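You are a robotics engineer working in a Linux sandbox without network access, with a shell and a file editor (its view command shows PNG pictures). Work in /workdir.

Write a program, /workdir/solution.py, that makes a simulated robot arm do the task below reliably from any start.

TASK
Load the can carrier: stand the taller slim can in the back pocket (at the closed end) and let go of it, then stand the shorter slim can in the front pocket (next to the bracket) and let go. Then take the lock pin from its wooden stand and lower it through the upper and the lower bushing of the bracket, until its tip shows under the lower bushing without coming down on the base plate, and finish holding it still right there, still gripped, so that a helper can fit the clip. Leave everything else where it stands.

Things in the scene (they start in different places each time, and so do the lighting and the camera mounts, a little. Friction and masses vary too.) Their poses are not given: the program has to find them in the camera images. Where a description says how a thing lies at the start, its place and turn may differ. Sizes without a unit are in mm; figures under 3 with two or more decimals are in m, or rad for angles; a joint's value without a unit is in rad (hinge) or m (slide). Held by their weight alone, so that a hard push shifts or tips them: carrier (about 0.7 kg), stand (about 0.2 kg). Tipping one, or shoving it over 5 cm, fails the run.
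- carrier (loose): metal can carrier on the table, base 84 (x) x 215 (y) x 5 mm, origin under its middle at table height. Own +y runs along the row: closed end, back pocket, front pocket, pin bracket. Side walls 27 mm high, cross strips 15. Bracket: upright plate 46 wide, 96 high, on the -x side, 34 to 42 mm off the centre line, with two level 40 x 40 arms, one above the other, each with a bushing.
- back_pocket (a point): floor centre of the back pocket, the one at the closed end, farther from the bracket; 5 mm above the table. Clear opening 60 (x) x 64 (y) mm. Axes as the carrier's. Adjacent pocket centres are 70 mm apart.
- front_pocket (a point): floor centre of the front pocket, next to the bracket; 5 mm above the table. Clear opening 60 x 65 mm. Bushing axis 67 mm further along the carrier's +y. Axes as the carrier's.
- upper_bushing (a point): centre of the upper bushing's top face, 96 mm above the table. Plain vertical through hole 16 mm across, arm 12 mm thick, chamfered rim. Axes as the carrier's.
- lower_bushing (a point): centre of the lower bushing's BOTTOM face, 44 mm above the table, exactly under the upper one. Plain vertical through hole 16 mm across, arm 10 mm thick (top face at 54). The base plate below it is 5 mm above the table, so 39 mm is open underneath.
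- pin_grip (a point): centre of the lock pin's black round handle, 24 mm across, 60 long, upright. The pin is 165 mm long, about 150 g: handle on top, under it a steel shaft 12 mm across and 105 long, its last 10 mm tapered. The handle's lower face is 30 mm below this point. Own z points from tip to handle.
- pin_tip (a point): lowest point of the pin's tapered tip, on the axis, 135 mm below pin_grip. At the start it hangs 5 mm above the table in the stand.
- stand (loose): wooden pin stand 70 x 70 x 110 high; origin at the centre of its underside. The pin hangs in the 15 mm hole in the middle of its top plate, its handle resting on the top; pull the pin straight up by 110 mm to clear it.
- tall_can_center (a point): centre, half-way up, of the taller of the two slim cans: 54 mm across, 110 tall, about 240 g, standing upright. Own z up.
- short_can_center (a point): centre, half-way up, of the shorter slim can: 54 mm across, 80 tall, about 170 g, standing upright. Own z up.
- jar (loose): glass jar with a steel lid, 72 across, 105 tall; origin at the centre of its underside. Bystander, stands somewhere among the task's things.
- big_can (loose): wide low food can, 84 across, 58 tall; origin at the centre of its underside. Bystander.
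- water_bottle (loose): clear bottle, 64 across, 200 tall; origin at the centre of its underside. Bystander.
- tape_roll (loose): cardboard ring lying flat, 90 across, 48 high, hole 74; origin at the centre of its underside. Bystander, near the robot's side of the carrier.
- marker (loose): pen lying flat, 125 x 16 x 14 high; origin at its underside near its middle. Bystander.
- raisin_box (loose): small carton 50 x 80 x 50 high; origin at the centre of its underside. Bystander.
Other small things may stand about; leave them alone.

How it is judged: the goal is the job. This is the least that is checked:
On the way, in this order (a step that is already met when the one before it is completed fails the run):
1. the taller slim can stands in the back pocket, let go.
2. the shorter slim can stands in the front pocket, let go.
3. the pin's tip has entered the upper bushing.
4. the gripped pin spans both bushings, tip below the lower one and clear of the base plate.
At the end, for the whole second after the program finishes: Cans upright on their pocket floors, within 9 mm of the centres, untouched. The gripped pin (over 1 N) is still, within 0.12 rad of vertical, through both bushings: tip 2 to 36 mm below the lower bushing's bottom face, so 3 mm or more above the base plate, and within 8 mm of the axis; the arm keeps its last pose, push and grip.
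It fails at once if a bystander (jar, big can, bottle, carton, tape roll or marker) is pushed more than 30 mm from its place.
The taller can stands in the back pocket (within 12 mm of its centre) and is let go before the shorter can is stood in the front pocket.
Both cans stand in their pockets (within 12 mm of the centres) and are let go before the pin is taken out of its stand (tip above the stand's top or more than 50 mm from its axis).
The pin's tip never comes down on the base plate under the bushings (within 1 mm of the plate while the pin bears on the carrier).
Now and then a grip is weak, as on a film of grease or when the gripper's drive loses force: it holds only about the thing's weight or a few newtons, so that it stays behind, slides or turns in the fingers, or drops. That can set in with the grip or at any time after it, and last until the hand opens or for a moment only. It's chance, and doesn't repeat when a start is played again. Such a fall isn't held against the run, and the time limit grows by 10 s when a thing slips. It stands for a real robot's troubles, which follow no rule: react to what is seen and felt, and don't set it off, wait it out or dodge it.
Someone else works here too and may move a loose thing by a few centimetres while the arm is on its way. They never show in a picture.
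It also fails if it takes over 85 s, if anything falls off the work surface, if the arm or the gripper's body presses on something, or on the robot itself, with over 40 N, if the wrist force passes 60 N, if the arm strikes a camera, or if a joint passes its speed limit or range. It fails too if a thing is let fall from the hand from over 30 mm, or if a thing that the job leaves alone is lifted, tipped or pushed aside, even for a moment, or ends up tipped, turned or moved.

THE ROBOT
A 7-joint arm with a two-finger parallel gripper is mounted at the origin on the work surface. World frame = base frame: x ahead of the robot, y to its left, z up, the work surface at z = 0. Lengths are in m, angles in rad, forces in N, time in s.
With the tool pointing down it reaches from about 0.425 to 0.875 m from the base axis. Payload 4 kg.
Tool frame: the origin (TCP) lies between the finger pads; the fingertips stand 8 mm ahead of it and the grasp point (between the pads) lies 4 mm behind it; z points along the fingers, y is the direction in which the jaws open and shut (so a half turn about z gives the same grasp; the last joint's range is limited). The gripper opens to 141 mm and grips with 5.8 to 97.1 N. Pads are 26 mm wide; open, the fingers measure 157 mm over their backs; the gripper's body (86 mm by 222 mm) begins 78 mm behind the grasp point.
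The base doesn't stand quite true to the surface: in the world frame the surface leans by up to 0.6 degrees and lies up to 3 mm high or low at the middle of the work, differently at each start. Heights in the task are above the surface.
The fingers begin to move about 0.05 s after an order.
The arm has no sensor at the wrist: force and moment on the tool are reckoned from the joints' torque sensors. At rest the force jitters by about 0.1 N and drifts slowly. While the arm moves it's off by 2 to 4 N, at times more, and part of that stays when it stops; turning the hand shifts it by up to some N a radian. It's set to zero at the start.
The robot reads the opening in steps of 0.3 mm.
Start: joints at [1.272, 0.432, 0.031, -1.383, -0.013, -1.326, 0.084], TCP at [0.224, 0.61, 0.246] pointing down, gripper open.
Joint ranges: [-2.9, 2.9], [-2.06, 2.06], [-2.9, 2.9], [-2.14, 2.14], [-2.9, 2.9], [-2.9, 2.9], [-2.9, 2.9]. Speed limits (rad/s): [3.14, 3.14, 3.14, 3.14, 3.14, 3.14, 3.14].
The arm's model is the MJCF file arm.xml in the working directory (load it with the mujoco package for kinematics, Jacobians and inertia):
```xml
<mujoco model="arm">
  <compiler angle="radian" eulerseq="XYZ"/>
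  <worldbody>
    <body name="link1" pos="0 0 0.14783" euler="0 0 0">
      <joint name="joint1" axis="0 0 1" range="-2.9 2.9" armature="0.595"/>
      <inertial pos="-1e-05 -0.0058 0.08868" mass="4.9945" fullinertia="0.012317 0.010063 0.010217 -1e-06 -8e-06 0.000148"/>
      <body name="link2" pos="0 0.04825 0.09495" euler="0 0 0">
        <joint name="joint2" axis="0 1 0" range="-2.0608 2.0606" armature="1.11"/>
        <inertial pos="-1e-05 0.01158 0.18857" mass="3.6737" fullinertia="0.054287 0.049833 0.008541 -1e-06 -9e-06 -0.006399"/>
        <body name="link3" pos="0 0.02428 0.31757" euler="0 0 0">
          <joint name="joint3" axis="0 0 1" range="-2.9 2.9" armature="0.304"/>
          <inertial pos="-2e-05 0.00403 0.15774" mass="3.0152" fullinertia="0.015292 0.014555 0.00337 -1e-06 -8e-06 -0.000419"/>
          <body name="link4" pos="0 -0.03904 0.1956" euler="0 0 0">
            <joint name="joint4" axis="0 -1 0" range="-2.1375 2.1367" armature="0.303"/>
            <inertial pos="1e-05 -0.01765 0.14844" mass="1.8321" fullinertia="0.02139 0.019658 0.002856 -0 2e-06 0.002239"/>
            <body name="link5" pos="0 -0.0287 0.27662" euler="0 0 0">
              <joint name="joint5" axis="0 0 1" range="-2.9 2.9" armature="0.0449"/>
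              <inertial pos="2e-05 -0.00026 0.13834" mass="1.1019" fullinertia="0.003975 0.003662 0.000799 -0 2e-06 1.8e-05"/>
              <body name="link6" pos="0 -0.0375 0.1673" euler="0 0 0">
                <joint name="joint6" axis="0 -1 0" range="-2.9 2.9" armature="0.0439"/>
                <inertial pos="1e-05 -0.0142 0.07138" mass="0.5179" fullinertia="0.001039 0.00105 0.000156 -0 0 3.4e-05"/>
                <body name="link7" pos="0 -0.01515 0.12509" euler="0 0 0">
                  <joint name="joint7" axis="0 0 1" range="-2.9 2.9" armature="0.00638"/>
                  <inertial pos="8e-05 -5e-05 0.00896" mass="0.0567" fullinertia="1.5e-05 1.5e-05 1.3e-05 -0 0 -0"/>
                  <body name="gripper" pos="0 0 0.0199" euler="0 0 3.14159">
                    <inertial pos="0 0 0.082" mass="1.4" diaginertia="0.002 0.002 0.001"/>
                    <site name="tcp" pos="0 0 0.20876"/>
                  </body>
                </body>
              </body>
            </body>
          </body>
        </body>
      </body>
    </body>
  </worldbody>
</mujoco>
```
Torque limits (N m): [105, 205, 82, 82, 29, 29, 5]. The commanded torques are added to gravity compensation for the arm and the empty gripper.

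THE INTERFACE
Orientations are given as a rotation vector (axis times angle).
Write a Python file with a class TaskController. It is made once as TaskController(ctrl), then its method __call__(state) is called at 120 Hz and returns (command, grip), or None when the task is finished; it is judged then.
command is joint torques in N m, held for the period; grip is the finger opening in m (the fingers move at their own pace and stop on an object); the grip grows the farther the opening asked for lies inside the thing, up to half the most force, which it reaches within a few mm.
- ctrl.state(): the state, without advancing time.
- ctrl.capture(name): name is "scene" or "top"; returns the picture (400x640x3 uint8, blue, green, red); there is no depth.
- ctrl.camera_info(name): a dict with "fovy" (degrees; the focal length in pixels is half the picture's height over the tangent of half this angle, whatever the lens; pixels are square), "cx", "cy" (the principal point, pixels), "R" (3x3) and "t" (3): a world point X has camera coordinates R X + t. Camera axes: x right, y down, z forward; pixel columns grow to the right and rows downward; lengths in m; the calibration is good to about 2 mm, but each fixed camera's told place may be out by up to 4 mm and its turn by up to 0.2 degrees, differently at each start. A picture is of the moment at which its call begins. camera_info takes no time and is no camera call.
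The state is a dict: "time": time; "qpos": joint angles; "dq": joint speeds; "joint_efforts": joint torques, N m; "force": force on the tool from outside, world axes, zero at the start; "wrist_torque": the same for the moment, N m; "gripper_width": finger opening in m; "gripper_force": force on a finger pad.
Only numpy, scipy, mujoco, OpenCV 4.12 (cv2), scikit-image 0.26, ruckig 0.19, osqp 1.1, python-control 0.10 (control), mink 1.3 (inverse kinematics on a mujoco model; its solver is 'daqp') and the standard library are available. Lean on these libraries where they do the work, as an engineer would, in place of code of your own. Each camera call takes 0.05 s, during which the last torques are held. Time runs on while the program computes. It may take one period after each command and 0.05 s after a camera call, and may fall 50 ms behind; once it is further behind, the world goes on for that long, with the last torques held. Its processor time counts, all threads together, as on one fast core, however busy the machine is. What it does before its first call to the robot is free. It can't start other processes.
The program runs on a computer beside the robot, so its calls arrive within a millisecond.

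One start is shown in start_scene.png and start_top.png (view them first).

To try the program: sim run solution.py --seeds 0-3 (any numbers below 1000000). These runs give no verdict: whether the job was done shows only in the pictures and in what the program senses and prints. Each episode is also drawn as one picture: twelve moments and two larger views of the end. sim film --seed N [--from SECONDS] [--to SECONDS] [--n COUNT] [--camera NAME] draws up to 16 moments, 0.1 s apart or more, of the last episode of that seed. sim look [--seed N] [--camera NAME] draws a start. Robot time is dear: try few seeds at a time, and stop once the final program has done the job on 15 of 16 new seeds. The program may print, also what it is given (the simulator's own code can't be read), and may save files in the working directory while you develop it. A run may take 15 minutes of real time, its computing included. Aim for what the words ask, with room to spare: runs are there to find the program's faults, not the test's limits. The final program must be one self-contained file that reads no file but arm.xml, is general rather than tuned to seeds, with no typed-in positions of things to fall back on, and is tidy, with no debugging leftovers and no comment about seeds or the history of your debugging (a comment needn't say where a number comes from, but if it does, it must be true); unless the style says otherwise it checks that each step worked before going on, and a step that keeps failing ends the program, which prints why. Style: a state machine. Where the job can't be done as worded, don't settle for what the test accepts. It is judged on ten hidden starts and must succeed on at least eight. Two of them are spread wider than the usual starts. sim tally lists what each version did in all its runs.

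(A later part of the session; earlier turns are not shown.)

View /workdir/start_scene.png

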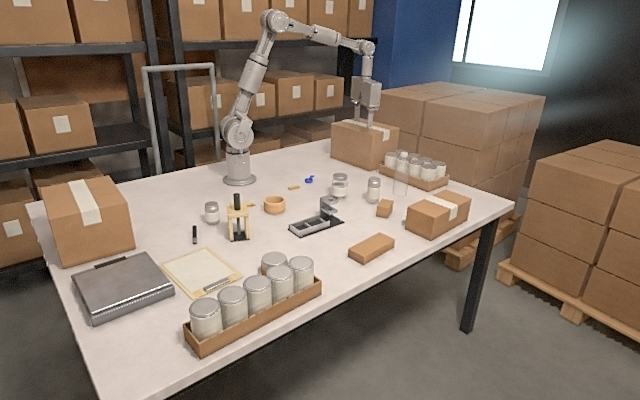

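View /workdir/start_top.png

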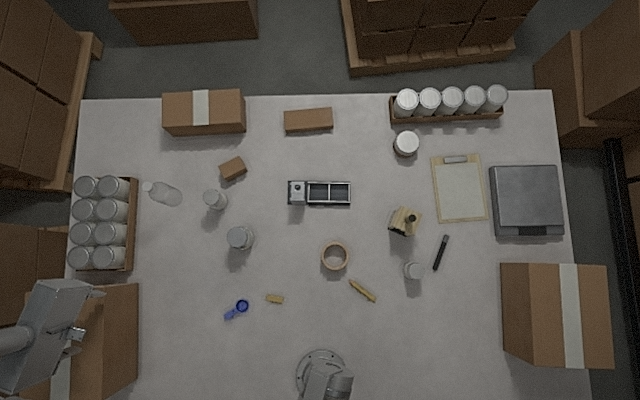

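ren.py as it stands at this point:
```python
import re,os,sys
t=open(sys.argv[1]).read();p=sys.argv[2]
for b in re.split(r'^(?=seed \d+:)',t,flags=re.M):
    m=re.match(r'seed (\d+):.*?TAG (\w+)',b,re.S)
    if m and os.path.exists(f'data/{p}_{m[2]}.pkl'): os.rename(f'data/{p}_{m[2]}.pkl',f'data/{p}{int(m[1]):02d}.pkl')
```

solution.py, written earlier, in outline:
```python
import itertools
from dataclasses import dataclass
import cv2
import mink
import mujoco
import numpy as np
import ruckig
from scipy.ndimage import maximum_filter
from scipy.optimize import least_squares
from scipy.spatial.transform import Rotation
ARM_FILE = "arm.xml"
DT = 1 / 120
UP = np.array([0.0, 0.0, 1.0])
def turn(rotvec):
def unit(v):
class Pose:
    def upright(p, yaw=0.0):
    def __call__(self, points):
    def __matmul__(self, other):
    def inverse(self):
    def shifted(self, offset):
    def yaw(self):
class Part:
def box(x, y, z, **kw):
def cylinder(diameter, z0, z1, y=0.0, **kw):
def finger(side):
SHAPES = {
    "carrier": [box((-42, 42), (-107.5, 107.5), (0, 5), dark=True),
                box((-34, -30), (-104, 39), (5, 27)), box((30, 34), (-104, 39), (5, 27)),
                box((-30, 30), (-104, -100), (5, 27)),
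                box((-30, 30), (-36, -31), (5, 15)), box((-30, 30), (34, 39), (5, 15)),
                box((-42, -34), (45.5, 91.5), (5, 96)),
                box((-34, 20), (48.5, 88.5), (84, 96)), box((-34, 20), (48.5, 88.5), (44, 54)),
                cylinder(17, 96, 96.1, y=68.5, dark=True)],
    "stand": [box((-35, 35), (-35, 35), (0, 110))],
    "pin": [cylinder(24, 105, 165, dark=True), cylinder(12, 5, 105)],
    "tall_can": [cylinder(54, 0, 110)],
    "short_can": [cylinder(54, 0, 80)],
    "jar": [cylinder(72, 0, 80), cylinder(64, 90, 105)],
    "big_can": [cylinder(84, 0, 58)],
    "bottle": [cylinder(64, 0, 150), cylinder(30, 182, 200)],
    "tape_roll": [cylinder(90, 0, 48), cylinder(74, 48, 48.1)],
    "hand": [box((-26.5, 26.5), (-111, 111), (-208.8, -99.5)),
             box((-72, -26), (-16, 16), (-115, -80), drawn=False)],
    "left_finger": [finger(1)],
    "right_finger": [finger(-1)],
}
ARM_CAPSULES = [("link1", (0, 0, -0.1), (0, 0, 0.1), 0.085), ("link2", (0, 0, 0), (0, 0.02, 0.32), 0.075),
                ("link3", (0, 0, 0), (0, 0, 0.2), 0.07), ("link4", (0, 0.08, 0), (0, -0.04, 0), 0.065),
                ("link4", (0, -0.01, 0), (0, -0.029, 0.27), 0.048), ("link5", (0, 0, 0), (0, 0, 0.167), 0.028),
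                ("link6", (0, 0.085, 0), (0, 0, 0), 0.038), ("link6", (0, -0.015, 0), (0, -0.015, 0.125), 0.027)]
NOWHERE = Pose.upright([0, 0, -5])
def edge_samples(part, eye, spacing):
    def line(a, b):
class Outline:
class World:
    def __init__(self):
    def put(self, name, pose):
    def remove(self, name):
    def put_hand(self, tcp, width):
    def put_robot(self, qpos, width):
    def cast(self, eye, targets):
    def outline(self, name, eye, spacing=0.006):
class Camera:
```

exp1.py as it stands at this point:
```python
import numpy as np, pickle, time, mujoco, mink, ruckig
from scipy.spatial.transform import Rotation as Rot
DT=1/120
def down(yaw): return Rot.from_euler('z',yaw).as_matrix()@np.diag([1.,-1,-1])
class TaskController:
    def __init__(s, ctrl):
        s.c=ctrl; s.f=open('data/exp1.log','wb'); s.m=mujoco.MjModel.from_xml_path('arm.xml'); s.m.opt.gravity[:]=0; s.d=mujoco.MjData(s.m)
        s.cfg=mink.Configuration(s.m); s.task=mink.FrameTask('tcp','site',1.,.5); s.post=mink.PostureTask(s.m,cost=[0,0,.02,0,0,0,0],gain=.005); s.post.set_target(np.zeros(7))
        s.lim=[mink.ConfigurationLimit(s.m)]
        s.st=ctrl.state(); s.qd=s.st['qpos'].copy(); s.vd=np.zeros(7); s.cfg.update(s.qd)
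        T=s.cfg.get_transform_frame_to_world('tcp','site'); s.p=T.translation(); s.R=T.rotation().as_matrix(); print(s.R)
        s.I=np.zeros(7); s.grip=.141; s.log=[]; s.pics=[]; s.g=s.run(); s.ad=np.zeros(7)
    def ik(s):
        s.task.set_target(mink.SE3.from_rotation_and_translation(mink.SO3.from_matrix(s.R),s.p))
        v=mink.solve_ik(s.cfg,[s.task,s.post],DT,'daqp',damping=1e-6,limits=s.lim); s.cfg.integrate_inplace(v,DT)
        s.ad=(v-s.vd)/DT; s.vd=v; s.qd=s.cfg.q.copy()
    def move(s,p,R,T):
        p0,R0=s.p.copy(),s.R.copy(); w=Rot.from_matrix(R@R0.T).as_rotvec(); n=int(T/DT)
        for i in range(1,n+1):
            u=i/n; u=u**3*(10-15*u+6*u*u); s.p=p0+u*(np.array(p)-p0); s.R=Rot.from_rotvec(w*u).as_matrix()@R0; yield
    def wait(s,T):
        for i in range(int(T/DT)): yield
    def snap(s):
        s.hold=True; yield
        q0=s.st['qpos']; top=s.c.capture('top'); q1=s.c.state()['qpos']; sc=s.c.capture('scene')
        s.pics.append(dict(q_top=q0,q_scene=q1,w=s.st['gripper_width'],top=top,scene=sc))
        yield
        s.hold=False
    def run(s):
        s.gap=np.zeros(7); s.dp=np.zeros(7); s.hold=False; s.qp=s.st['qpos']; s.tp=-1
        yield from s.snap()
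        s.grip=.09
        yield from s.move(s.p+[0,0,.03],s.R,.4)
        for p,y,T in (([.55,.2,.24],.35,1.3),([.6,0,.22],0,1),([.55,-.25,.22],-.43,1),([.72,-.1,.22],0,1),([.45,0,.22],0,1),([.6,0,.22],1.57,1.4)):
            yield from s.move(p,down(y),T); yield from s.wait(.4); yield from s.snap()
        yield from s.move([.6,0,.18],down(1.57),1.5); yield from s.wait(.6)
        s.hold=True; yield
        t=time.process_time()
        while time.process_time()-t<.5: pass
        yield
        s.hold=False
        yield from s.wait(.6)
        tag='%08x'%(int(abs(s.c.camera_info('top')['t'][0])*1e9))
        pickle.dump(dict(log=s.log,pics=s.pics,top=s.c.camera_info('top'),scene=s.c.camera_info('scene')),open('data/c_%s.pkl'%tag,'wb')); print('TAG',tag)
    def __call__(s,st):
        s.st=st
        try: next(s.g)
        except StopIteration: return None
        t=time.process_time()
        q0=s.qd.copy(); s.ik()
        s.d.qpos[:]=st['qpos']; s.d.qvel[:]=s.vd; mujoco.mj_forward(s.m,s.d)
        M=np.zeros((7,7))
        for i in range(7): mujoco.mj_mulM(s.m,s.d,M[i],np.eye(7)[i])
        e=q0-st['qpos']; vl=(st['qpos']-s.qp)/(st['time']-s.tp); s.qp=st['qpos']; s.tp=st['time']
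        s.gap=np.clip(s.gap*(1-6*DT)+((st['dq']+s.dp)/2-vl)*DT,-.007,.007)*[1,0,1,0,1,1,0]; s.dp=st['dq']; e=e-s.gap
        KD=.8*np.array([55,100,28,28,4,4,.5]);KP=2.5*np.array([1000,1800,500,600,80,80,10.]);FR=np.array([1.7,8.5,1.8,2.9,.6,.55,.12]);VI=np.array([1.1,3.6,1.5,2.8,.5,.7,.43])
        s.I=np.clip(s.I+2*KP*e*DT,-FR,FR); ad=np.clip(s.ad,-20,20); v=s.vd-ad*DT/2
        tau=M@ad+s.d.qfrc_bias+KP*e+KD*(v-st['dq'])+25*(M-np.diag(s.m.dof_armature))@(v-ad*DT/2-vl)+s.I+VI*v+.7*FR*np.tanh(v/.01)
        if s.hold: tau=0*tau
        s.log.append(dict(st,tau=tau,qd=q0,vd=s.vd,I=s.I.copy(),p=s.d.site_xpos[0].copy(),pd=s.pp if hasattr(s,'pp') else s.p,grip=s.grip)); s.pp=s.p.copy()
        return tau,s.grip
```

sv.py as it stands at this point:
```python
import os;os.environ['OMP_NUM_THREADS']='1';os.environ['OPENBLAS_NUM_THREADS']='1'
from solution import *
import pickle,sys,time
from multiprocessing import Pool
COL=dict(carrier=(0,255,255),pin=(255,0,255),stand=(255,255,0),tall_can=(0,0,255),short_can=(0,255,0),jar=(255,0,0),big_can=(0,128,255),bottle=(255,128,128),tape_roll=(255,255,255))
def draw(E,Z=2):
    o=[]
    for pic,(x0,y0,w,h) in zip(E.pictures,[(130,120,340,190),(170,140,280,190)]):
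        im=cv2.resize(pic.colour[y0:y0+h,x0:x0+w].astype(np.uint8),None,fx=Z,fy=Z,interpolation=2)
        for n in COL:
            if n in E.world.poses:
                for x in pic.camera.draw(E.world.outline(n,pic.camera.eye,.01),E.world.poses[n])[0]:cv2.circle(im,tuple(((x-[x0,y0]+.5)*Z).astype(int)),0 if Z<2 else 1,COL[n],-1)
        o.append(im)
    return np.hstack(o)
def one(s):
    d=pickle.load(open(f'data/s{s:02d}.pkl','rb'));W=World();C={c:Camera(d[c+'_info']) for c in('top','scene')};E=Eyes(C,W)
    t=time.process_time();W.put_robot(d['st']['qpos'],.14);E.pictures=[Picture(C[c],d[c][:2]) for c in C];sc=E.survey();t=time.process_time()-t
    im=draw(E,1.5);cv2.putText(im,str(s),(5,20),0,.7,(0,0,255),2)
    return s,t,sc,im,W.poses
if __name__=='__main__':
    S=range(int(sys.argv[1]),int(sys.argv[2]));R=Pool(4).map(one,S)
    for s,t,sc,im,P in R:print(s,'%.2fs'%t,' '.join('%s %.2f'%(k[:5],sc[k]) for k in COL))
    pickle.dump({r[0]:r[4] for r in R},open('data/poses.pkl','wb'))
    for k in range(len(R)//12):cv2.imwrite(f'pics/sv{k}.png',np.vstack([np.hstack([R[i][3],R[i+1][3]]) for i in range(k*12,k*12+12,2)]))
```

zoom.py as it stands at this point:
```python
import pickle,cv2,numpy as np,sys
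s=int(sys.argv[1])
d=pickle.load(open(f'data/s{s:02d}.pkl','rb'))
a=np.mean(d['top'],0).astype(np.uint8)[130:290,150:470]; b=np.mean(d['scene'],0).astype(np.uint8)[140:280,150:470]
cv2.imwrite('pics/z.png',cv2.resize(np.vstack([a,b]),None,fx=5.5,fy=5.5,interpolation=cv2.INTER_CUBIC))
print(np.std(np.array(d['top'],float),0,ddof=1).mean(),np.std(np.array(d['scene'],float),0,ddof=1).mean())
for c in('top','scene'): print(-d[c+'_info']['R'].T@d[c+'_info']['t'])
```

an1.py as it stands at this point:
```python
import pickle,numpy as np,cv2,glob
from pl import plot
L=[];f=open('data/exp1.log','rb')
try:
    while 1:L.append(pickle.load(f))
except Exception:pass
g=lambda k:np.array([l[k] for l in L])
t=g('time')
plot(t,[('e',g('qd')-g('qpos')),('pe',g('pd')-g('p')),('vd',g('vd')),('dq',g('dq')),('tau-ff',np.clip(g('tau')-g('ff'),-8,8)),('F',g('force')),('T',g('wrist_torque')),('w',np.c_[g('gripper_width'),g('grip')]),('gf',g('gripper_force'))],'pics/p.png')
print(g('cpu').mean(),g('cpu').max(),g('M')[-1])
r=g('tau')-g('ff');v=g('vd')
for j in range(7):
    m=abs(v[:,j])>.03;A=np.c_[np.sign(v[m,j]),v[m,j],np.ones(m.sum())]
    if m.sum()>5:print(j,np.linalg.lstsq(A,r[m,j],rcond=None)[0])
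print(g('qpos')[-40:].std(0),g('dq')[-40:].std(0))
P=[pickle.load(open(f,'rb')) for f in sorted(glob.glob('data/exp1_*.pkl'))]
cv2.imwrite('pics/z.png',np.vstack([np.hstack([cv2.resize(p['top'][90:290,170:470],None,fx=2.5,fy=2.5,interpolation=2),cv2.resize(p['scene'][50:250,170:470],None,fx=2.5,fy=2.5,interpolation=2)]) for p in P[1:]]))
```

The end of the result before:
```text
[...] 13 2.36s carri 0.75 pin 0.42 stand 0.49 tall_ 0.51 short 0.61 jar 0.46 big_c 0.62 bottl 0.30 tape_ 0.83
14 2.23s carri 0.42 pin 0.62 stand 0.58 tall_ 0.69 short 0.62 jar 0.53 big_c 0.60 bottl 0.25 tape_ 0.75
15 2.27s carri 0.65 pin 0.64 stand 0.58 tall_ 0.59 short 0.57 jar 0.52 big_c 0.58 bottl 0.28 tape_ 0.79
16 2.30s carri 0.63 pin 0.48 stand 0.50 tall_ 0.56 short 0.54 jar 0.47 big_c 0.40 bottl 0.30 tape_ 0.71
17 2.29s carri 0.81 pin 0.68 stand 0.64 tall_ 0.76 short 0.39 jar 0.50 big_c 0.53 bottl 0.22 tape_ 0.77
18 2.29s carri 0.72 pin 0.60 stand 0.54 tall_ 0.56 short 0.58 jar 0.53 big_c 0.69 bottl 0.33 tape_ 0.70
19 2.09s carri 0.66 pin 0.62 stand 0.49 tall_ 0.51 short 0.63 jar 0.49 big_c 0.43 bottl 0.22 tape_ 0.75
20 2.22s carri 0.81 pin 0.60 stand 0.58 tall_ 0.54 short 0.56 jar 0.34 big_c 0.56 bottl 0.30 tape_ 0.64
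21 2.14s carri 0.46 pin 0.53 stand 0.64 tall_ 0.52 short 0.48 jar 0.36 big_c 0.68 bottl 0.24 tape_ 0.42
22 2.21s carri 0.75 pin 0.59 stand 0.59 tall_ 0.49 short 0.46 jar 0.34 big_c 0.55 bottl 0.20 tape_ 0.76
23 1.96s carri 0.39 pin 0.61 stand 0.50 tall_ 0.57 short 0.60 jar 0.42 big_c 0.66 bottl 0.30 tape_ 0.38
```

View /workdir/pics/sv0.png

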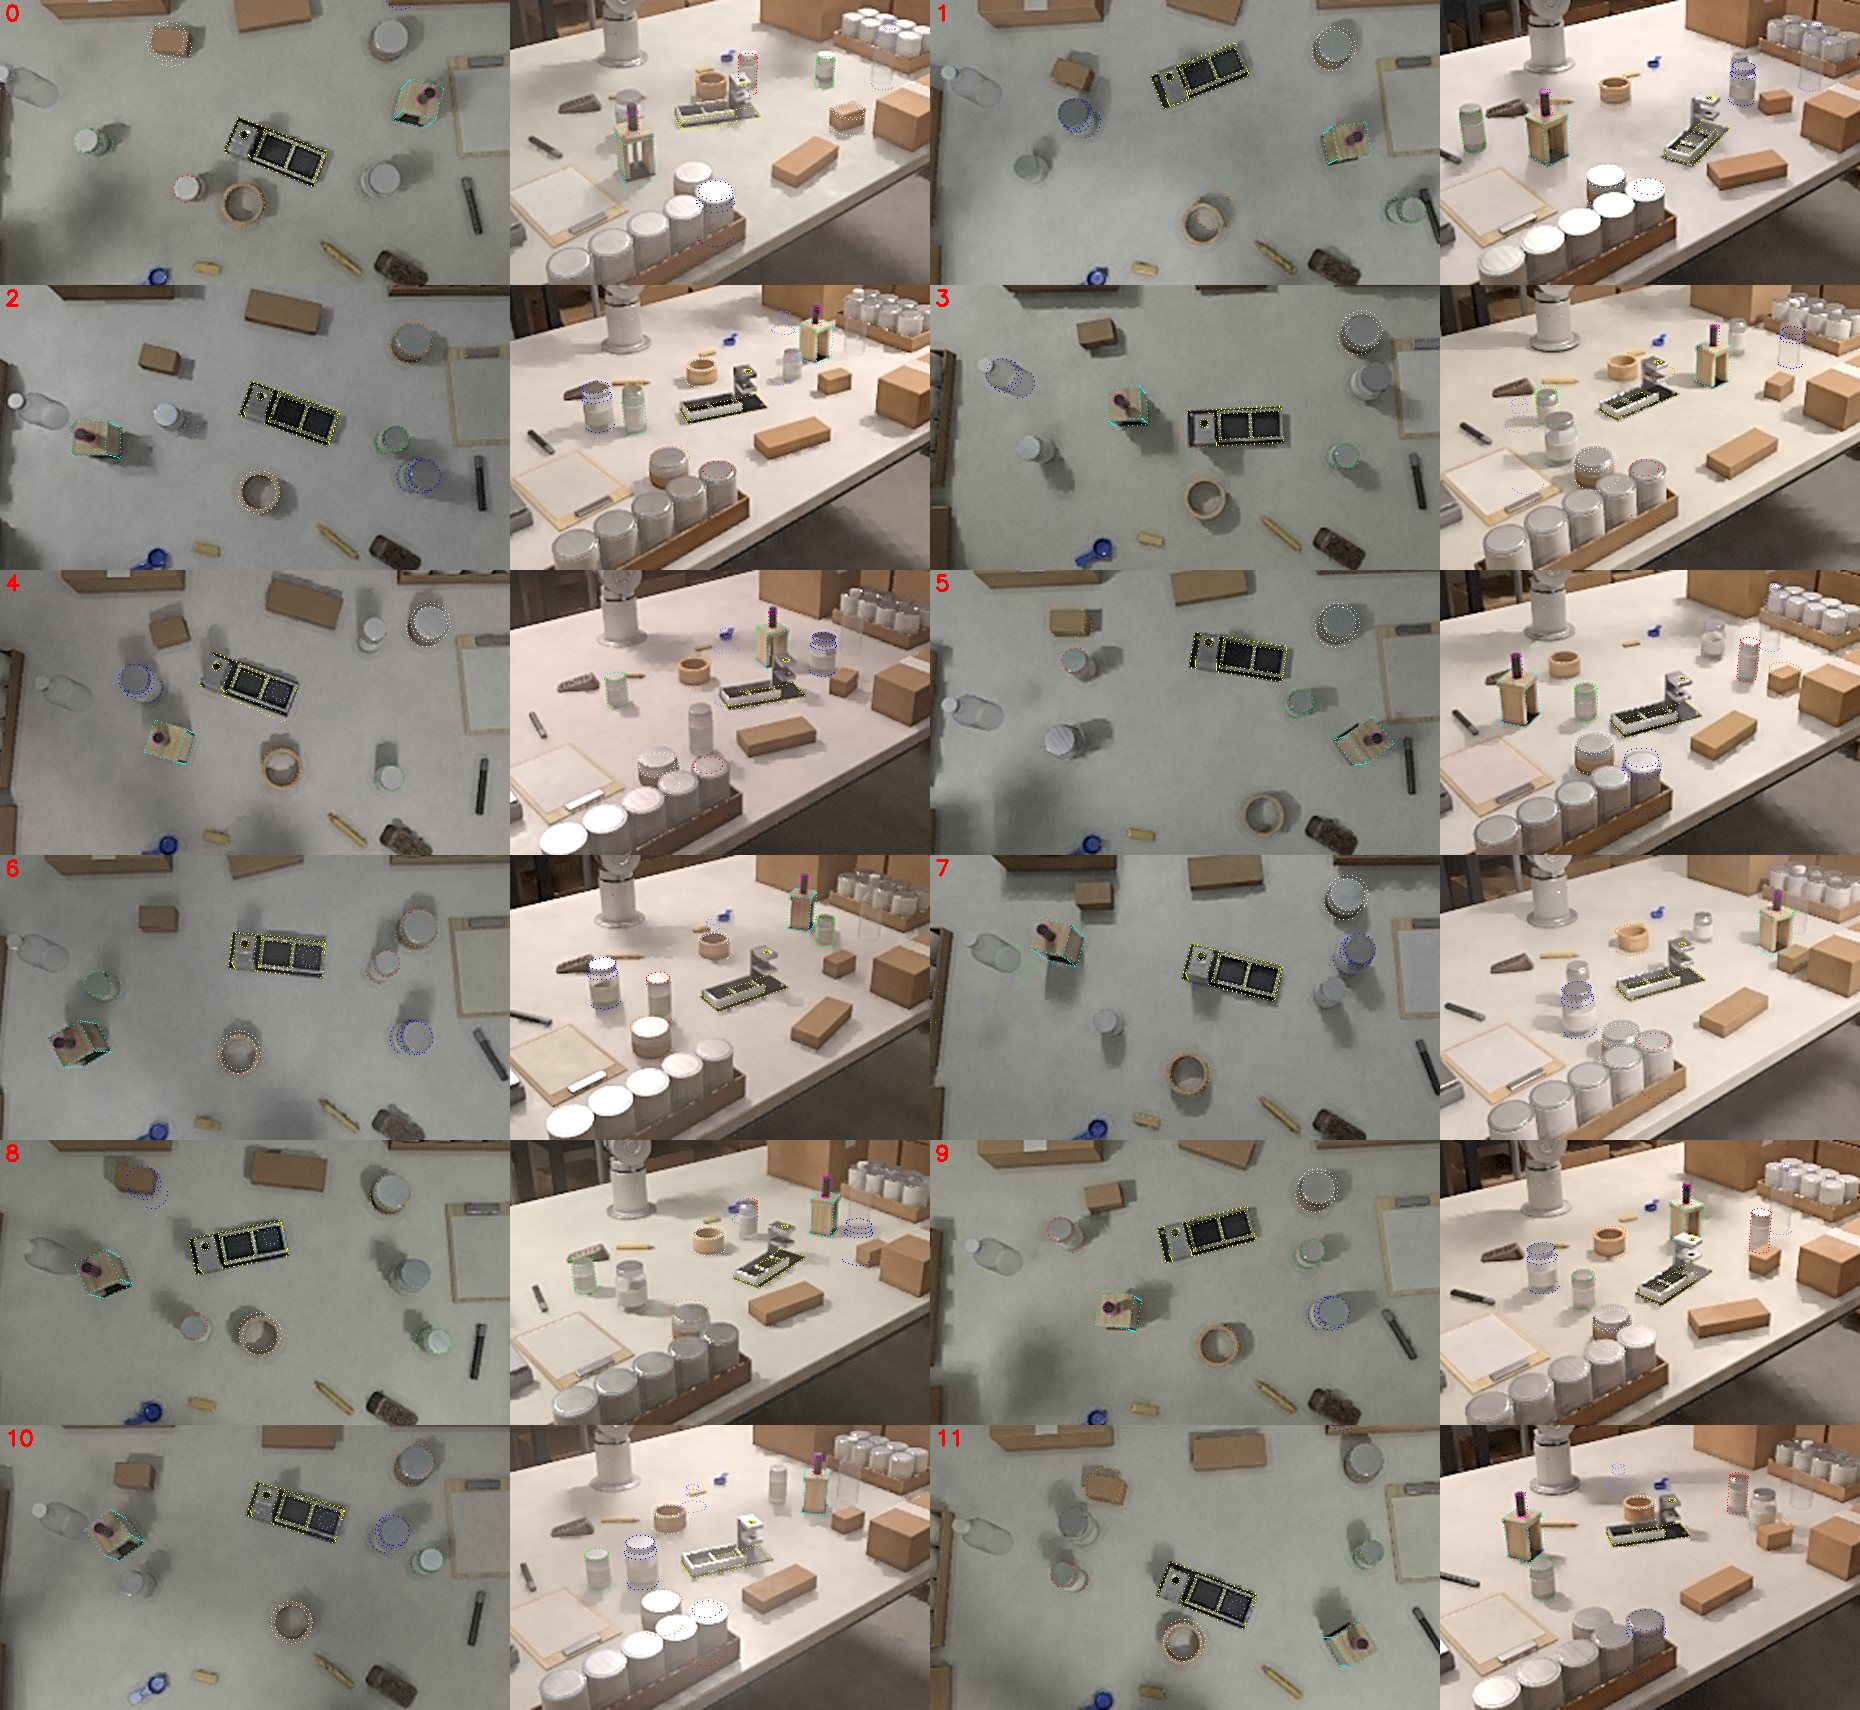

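```bash
cd /workdir; python - <<'E'
t=open('exp1.py').read()
a=t.index("        yield from s.snap()\n        s.grip=.09");b=t.index("        tag=")
t=t[:a]+'''        first={c:[s.c.capture(c) for i in range(4)] for c in('top','scene')}; first['q']=s.st['qpos']
        s.grip=.09
        yield from s.move(s.p+[0,0,.02],s.R,.3)
        for p,y,T in (([.48,.25,.235],.45,1.1),([.68,0,.235],0,1),([.48,-.25,.235],-.45,1)):
            yield from s.move(p,down(y),T); yield from s.wait(.3); yield from s.snap()
'''+t[b:].replace("log=s.log","first=first").replace("data/c_","data/d_")
open('exp2.py','w').write(t)
E
sim run exp2.py --seeds 0-35 >o.log; grep -E 'upsets|stopped' o.log; python ren.py o.log d
cat > ld.py <<'E'
import os;os.environ['OMP_NUM_THREADS']='1';os.environ['OPENBLAS_NUM_THREADS']='1'
from solution import *
import pickle
def load(s,n=4):
    d=pickle.load(open(f'data/d{s:02d}.pkl','rb'));W=World();C={c:Camera(d[c]) for c in('top','scene')};E=Eyes(C,W)
    for p in d['pics']:
        W.put_robot(p['q_scene'],p['w']);E.pictures=[Picture(C[c],[p[c]]) for c in C];E.note_hand()
    E.cs=E.calibrate()
    W.put_robot(d['first']['q'],.14);E.pictures=[Picture(C[c],d['first'][c][:n]) for c in C]
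    return E
E
python - <<'E'
t=open('sv.py').read()
a=t.index("    d=pickle");b=t.index("sc=E.survey()")
t=t[:a]+"    E=load(s);W=E.world;t=time.process_time();"+t[b:]
t=t.replace("from solution import *","from ld import *").replace("return s,t,sc,im","sc['cal']=E.cs;sc['z']=W.poses['carrier'].p[2]*1e3;return s,t,sc,im").replace("(k[:5],sc[k]) for k in COL","(k[:5],sc[k]) for k in [*COL,'cal','z']")
open('sv.py','w').write(t)
E
python sv.py 0 36
python - <<'E'
from ld import *
P=pickle.load(open('data/poses.pkl','rb'));rows=[]
for n,S in (('tall_can',[0,5,6,8,9,11]),('short_can',[0,4,5,6,9,11]),('jar',[2,4,6,7,9,10])):
  r=[[],[]]
  for s in S:
    E=load(s)
    for k,pic in enumerate(E.pictures):
        c=pic.camera.project(P[s][n]([0,0,.05]));r[k].append(cv2.resize(cv2.getRectSubPix(pic.colour,(46,46),tuple(np.round(c)+.5)),(300,300),interpolation=2)*(1.4 if k==0 else 1))
  rows+=[np.hstack(x) for x in r]
cv2.imwrite('pics/z.png',np.clip(np.vstack(rows),0,255))
E
```

View /workdir/pics/z.png

```text
  peaks (forces smoothed over 0.04 s; joint_speed as a share of its limit): {'wrist_N': 4.61, 'joint_speed': 0.44}; upsets: ['tall_can was moved 25 mm at 1.1 s']
  peaks (forces smoothed over 0.04 s; joint_speed as a share of its limit): {'wrist_N': 4.52, 'joint_speed': 0.43}; upsets: ['tall_can was moved 32 mm at 4.2 s']
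  peaks (forces smoothed over 0.04 s; joint_speed as a share of its limit): {'wrist_N': 4.4, 'joint_speed': 0.43}; upsets: ['tall_can was moved 20 mm at 1.4 s']
  peaks (forces smoothed over 0.04 s; joint_speed as a share of its limit): {'wrist_N': 4.61, 'joint_speed': 0.44}; upsets: ['tall_can was moved 26 mm at 1.4 s']
  peaks (forces smoothed over 0.04 s; joint_speed as a share of its limit): {'wrist_N': 4.48, 'joint_speed': 0.43}; upsets: ['tall_can was moved 27 mm at 1.3 s']
  peaks (forces smoothed over 0.04 s; joint_speed as a share of its limit): {'wrist_N': 4.27, 'joint_speed': 0.43}; upsets: ['tall_can was moved 32 mm at 1.4 s']
  peaks (forces smoothed over 0.04 s; joint_speed as a share of its limit): {'wrist_N': 4.66, 'joint_speed': 0.44}; upsets: ['tall_can was moved 18 mm at 4.3 s']
  peaks (forces smoothed over 0.04 s; joint_speed as a share of its limit): {'wrist_N': 4.31, 'joint_speed': 0.43}; upsets: ['tall_can was moved 22 mm at 1.3 s']
0 2.18s carri 0.76 pin 0.68 stand 0.56 tall_ 0.59 short 0.63 jar 0.52 big_c 0.55 bottl 0.33 tape_ 0.65 cal 0.65 z 3.44
1 2.18s carri 0.61 pin 0.65 stand 0.59 tall_ 0.79 short 0.55 jar 0.51 big_c 0.52 bottl 0.36 tape_ 0.64 cal 0.64 z 0.05
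2 2.18s carri 0.77 pin 0.63 stand 0.53 tall_ 0.62 short 0.56 jar 0.45 big_c 0.48 bottl 0.40 tape_ 0.72 cal 0.58 z -0.55
3 2.09s carri 0.82 pin 0.63 stand 0.51 tall_ 0.47 short 0.52 jar 0.39 big_c 0.35 bottl 0.17 tape_ 0.54 cal 0.68 z -1.49
4 2.18s carri 0.83 pin 0.64 stand 0.59 tall_ 0.55 short 0.55 jar 0.55 big_c 0.58 bottl 0.31 tape_ 0.75 cal 0.63 z 3.63
5 2.11s carri 0.80 pin 0.65 stand 0.57 tall_ 0.62 short 0.74 jar 0.42 big_c 0.49 bottl 0.30 tape_ 0.59 cal 0.65 z -0.34
6 2.21s carri 0.79 pin 0.46 stand 0.61 tall_ 0.63 short 0.50 jar 0.58 big_c 0.69 bottl 0.40 tape_ 0.73 cal 0.67 z 3.94
7 2.07s carri 0.79 pin 0.50 stand 0.59 tall_ 0.52 short 0.58 jar 0.50 big_c 0.49 bottl 0.24 tape_ 0.76 cal 0.72 z 2.95
8 2.20s carri 0.79 pin 0.64 stand 0.63 tall_ 0.58 short 0.46 jar 0.47 big_c 0.43 bottl 0.34 tape_ 0.73 cal 0.66 z 0.23
9 2.14s carri 0.73 pin 0.65 stand 0.46 tall_ 0.56 short 0.66 jar 0.58 big_c 0.47 bottl 0.32 tape_ 0.74 cal 0.66 z -0.59
10 2.17s carri 0.65 pin 0.48 stand 0.59 tall_ 0.45 short 0.67 jar 0.57 big_c 0.63 bottl 0.23 tape_ 0.75 cal 0.67 z 1.34
11 2.08s carri 0.77 pin 0.65 stand 0.57 tall_ 0.54 short 0.52 jar 0.40 big_c 0.47 bottl 0.27 tape_ 0.75 cal 0.54 z -1.37
12 2.15s carri 0.80 pin 0.64 stand 0.62 tall_ 0.66 short 0.67 jar 0.48 big_c 0.42 bottl 0.30 tape_ 0.79 cal 0.66 z 1.83
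13 2.28s carri 0.75 pin 0.47 stand 0.59 tall_ 0.54 short 0.65 jar 0.52 big_c 0.63 bottl 0.33 tape_ 0.84 cal 0.62 z 0.66
14 2.12s carri 0.41 pin 0.58 stand 0.56 tall_ 0.67 short 0.60 jar 0.55 big_c 0.59 bottl 0.32 tape_ 0.74 cal 0.69 z 0.73
15 2.14s carri 0.61 pin 0.64 stand 0.57 tall_ 0.61 short 0.56 jar 0.50 big_c 0.55 bottl 0.27 tape_ 0.78 cal 0.64 z -1.49
16 2.25s carri 0.73 pin 0.62 stand 0.62 tall_ 0.55 short 0.64 jar 0.51 big_c 0.49 bottl 0.35 tape_ 0.77 cal 0.66 z 5.00
17 2.22s carri 0.81 pin 0.65 stand 0.66 tall_ 0.74 short 0.59 jar 0.52 big_c 0.54 bottl 0.13 tape_ 0.79 cal 0.64 z 1.09
18 2.14s carri 0.76 pin 0.56 stand 0.58 tall_ 0.60 short 0.63 jar 0.58 big_c 0.68 bottl 0.32 tape_ 0.70 cal 0.65 z 4.13
19 2.28s carri 0.85 pin 0.64 stand 0.54 tall_ 0.60 short 0.61 jar 0.52 big_c 0.45 bottl 0.23 tape_ 0.77 cal 0.62 z 2.76
20 2.24s carri 0.80 pin 0.57 stand 0.59 tall_ 0.48 short 0.59 jar 0.37 big_c 0.52 bottl 0.33 tape_ 0.65 cal 0.65 z 2.62
21 1.94s carri 0.68 pin 0.63 stand 0.61 tall_ 0.57 short 0.55 jar 0.32 big_c 0.51 bottl 0.33 tape_ 0.79 cal 0.67 z 2.54
22 2.08s carri 0.79 pin 0.62 stand 0.61 tall_ 0.43 short 0.52 jar 0.52 big_c 0.43 bottl 0.28 tape_ 0.77 cal 0.68 z 0.23
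23 2.07s carri 0.42 pin 0.59 stand 0.54 tall_ 0.66 short 0.63 jar 0.46 big_c 0.68 bottl 0.32 tape_ 0.39 cal 0.65 z 1.97
24 2.20s carri 0.82 pin 0.40 stand 0.54 tall_ 0.42 short 0.58 jar 0.53 big_c 0.63 bottl 0.40 tape_ 0.66 cal 0.61 z 1.33
25 2.09s carri 0.74 pin 0.65 stand 0.63 tall_ 0.58 short 0.63 jar 0.52 big_c 0.46 bottl 0.25 tape_ 0.79 cal 0.67 z 1.53
26 2.07s carri 0.76 pin 0.75 stand 0.70 tall_ 0.38 short 0.48 jar 0.53 big_c 0.57 bottl 0.26 tape_ 0.50 cal 0.58 z -1.04
27 2.27s carri 0.78 pin 0.58 stand 0.62 tall_ 0.55 short 0.53 jar 0.44 big_c 0.55 bottl 0.27 tape_ 0.75 cal 0.72 z 3.54
28 2.20s carri 0.82 pin 0.58 stand 0.53 tall_ 0.62 short 0.53 jar 0.54 big_c 0.57 bottl 0.34 tape_ 0.75 cal 0.73 z 3.58
29 2.07s carri 0.78 pin 0.64 stand 0.52 tall_ 0.57 short 0.67 jar 0.40 big_c 0.53 bottl 0.26 tape_ 0.46 cal 0.57 z 1.06
30 2.11s carri 0.70 pin 0.65 stand 0.52 tall_ 0.52 short 0.64 jar 0.43 big_c 0.53 bottl 0.25 tape_ 0.71 cal 0.60 z 1.84
31 2.09s carri 0.76 pin 0.59 stand 0.57 tall_ 0.60 short 0.54 jar 0.41 big_c 0.52 bottl 0.24 tape_ 0.75 cal 0.59 z 4.10
32 2.07s carri 0.77 pin 0.52 stand 0.58 tall_ 0.55 short 0.58 jar 0.49 big_c 0.58 bottl 0.30 tape_ 0.74 cal 0.53 z 3.01
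33 2.19s carri 0.59 pin 0.68 stand 0.58 tall_ 0.75 short 0.39 jar 0.63 big_c 0.67 bottl 0.32 tape_ 0.66 cal 0.67 z 1.38
34 2.10s carri 0.81 pin 0.62 stand 0.59 tall_ 0.66 short 0.57 jar 0.57 big_c 0.34 bottl 0.25 tape_ 0.64 cal 0.71 z -1.46
35 2.12s carri 0.86 pin 0.71 stand 0.66 tall_ 0.59 short 0.54 jar 0.51 big_c 0.62 bottl 0.27 tape_ 0.73 cal 0.65 z 1.09
[ WARN:0@2.586] global loadsave.cpp:1063 imwrite_ Unsupported depth image for selected encoder is fallbacked to CV_8U.
```

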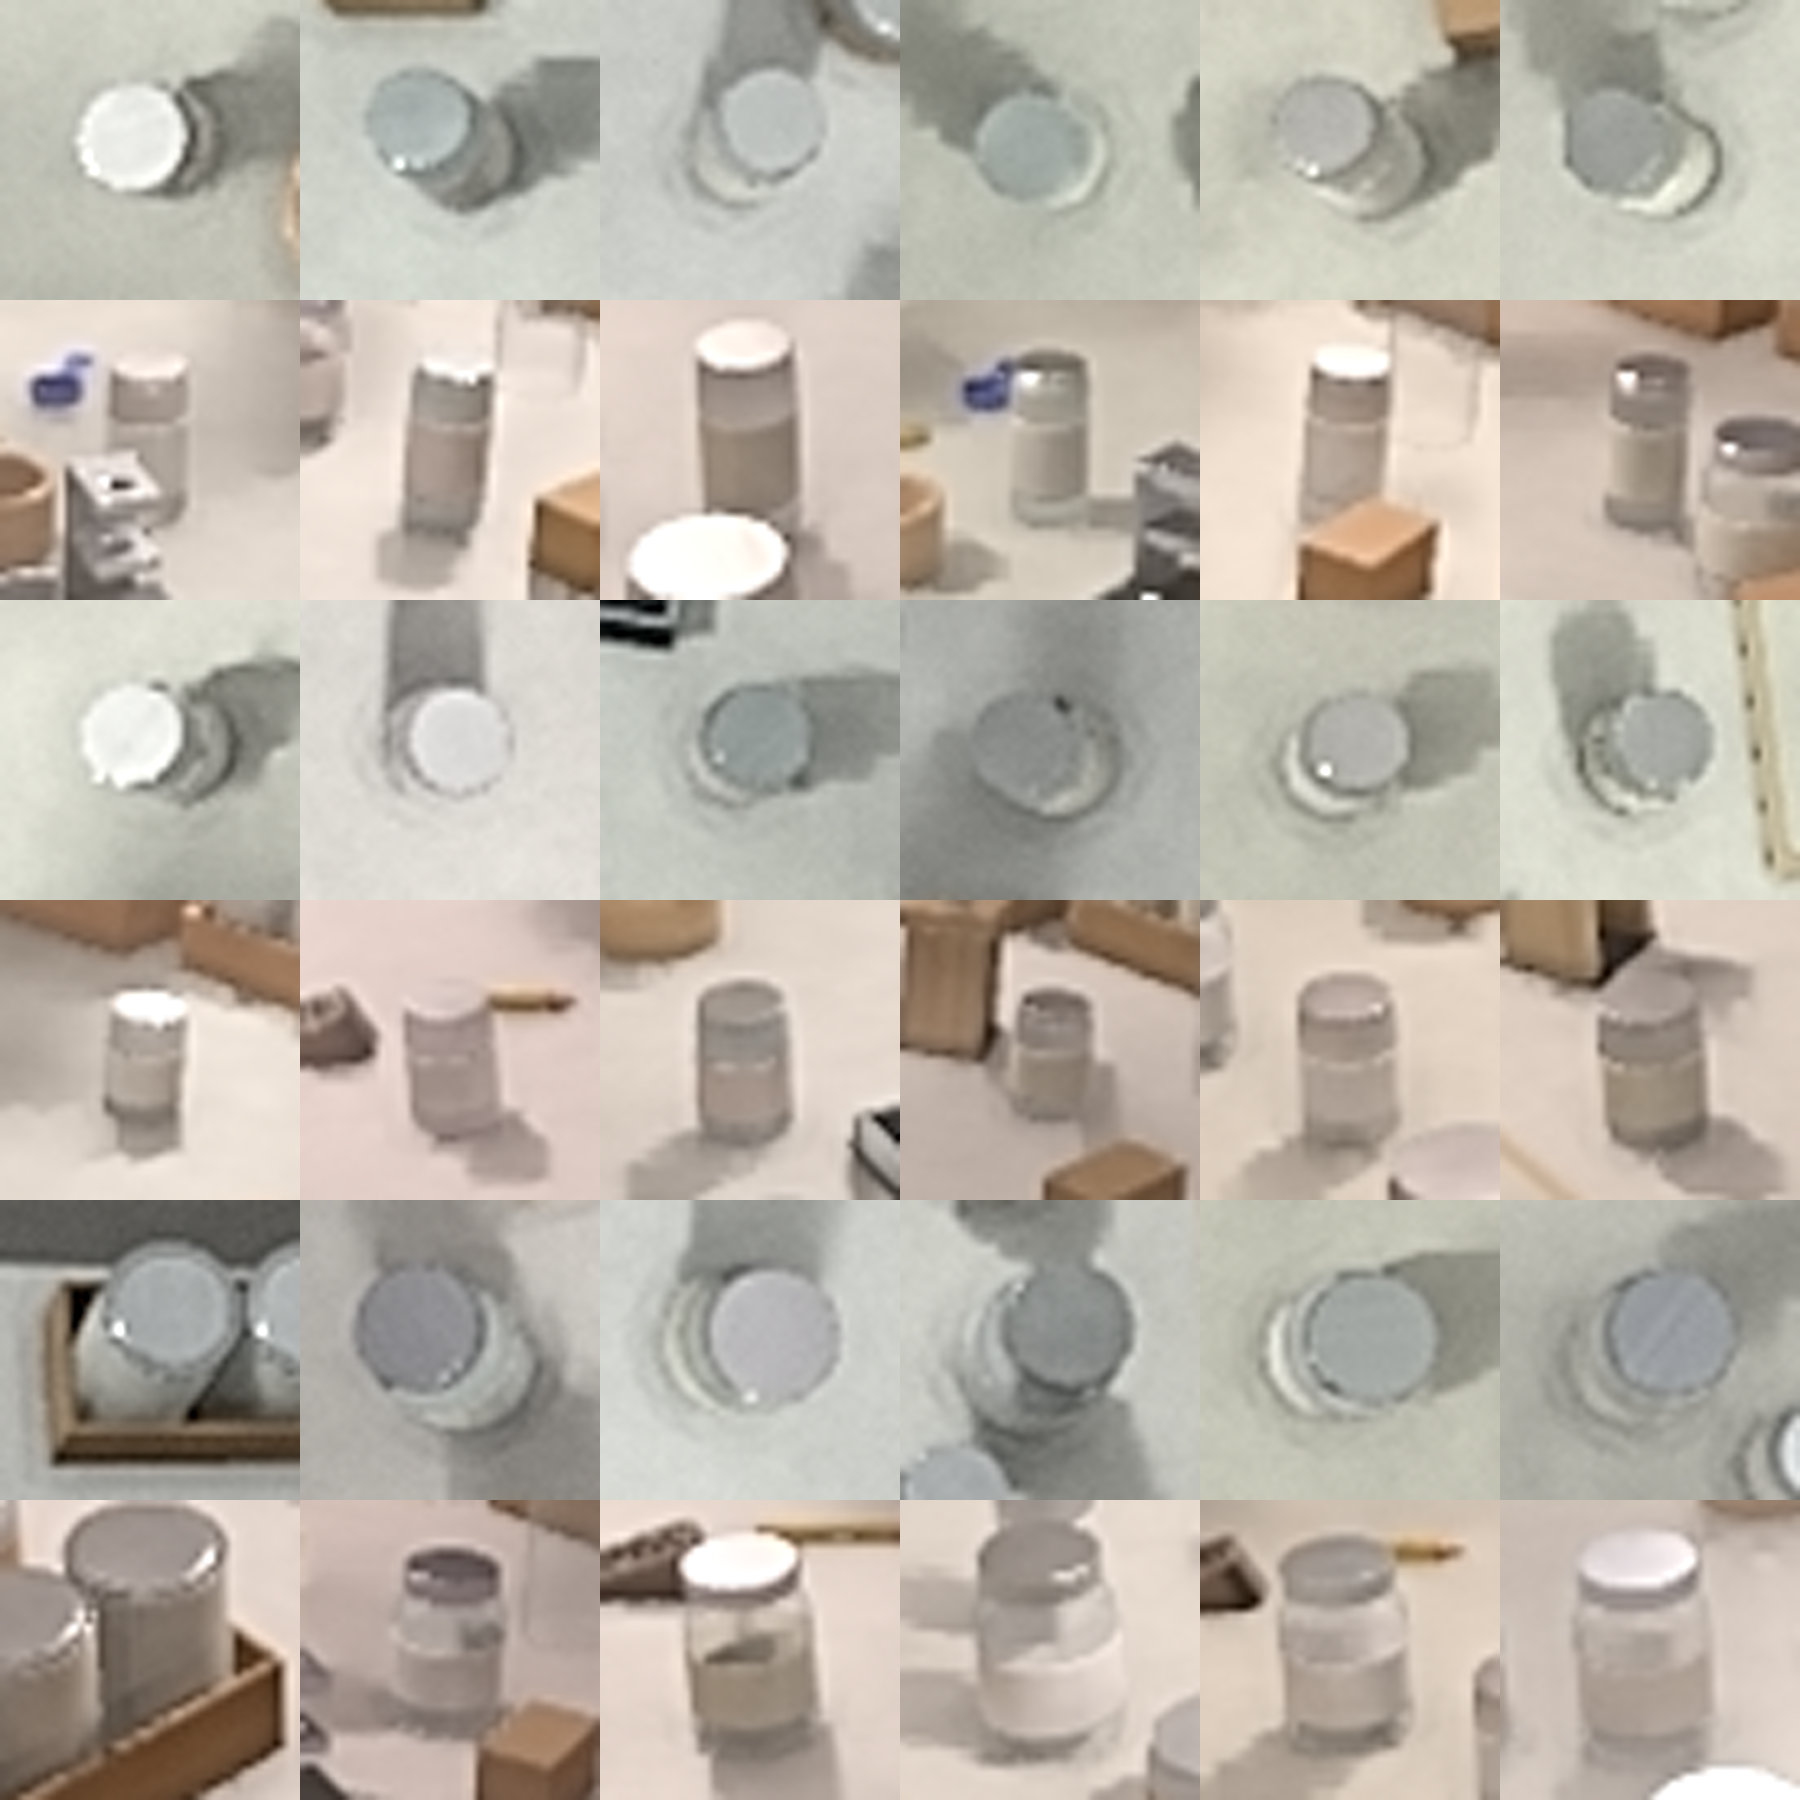

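```bash
cd /workdir; cat > geo.py <<'E'
from ld import *
import matplotlib; matplotlib.use('Agg'); import matplotlib.pyplot as PL
P=pickle.load(open('data/poses.pkl','rb'));ES={s:load(s) for s in P}
N=dict(tall_can=(110,27),short_can=(80,27),jar=(105,36),big_can=(58,42),bottle=(200,32),pin=(170,12))
f,ax=PL.subplots(5,6,figsize=(20,17))
for c,(n,(H,R0)) in enumerate(N.items()):
  zs=np.arange(-10,H+14,1.5)/1e3;rs=np.arange(4,R0+10,1.)/1e3;A=np.zeros((5,len(zs),len(rs)));cnt=0
  for s,E in ES.items():
    p=P[s][n].p.copy()
    if n=='bottle' and not(p[1]>.4 and .5<p[0]<.75):continue
    if np.hypot(*p[:2])>.88:continue
    cnt+=1
    for k,pic in enumerate(E.pictures):
      v=pic.camera.eye-p;a0=np.arctan2(v[1],v[0])
      for h in (0,1,2):
        if h==2 and k==0:continue
        a=a0+h*np.pi+np.linspace(-1.1,1.1,10) if h<2 else a0+np.array([-1,1])*np.pi/2
        ring=np.c_[np.cos(a),np.sin(a),0*a];T=np.cross(UP,ring) if h<2 else np.tile(UP,(2,1))
        u,nr=pic.camera.draw(Outline(ring*R0/1e3,T,0),Pose.upright(p+UP*H/2e3))
        X=p+zs[:,None,None,None]*UP+rs[None,:,None,None]*ring
        A[k*2+h]+=pic.agreement(pic.camera.project(X).reshape(-1,len(a),2),nr,np.zeros(len(a))).reshape(A.shape[1:])/len(a)
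  for k in range(5):
    im=ax[k,c].imshow(A[k]/cnt,origin='lower',extent=[rs[0]*1e3-.5,rs[-1]*1e3+.5,zs[0]*1e3,zs[-1]*1e3],aspect='auto',vmin=0,vmax=.9,cmap='turbo');ax[k,c].set_title(f"{n} {cnt} "+['top near','top far','scene near','scene far','scene contour'][k]);ax[k,c].grid(alpha=.3)
PL.tight_layout();PL.savefig('pics/p.png',dpi=90)
E
python geo.py
```

View /workdir/pics/p.png

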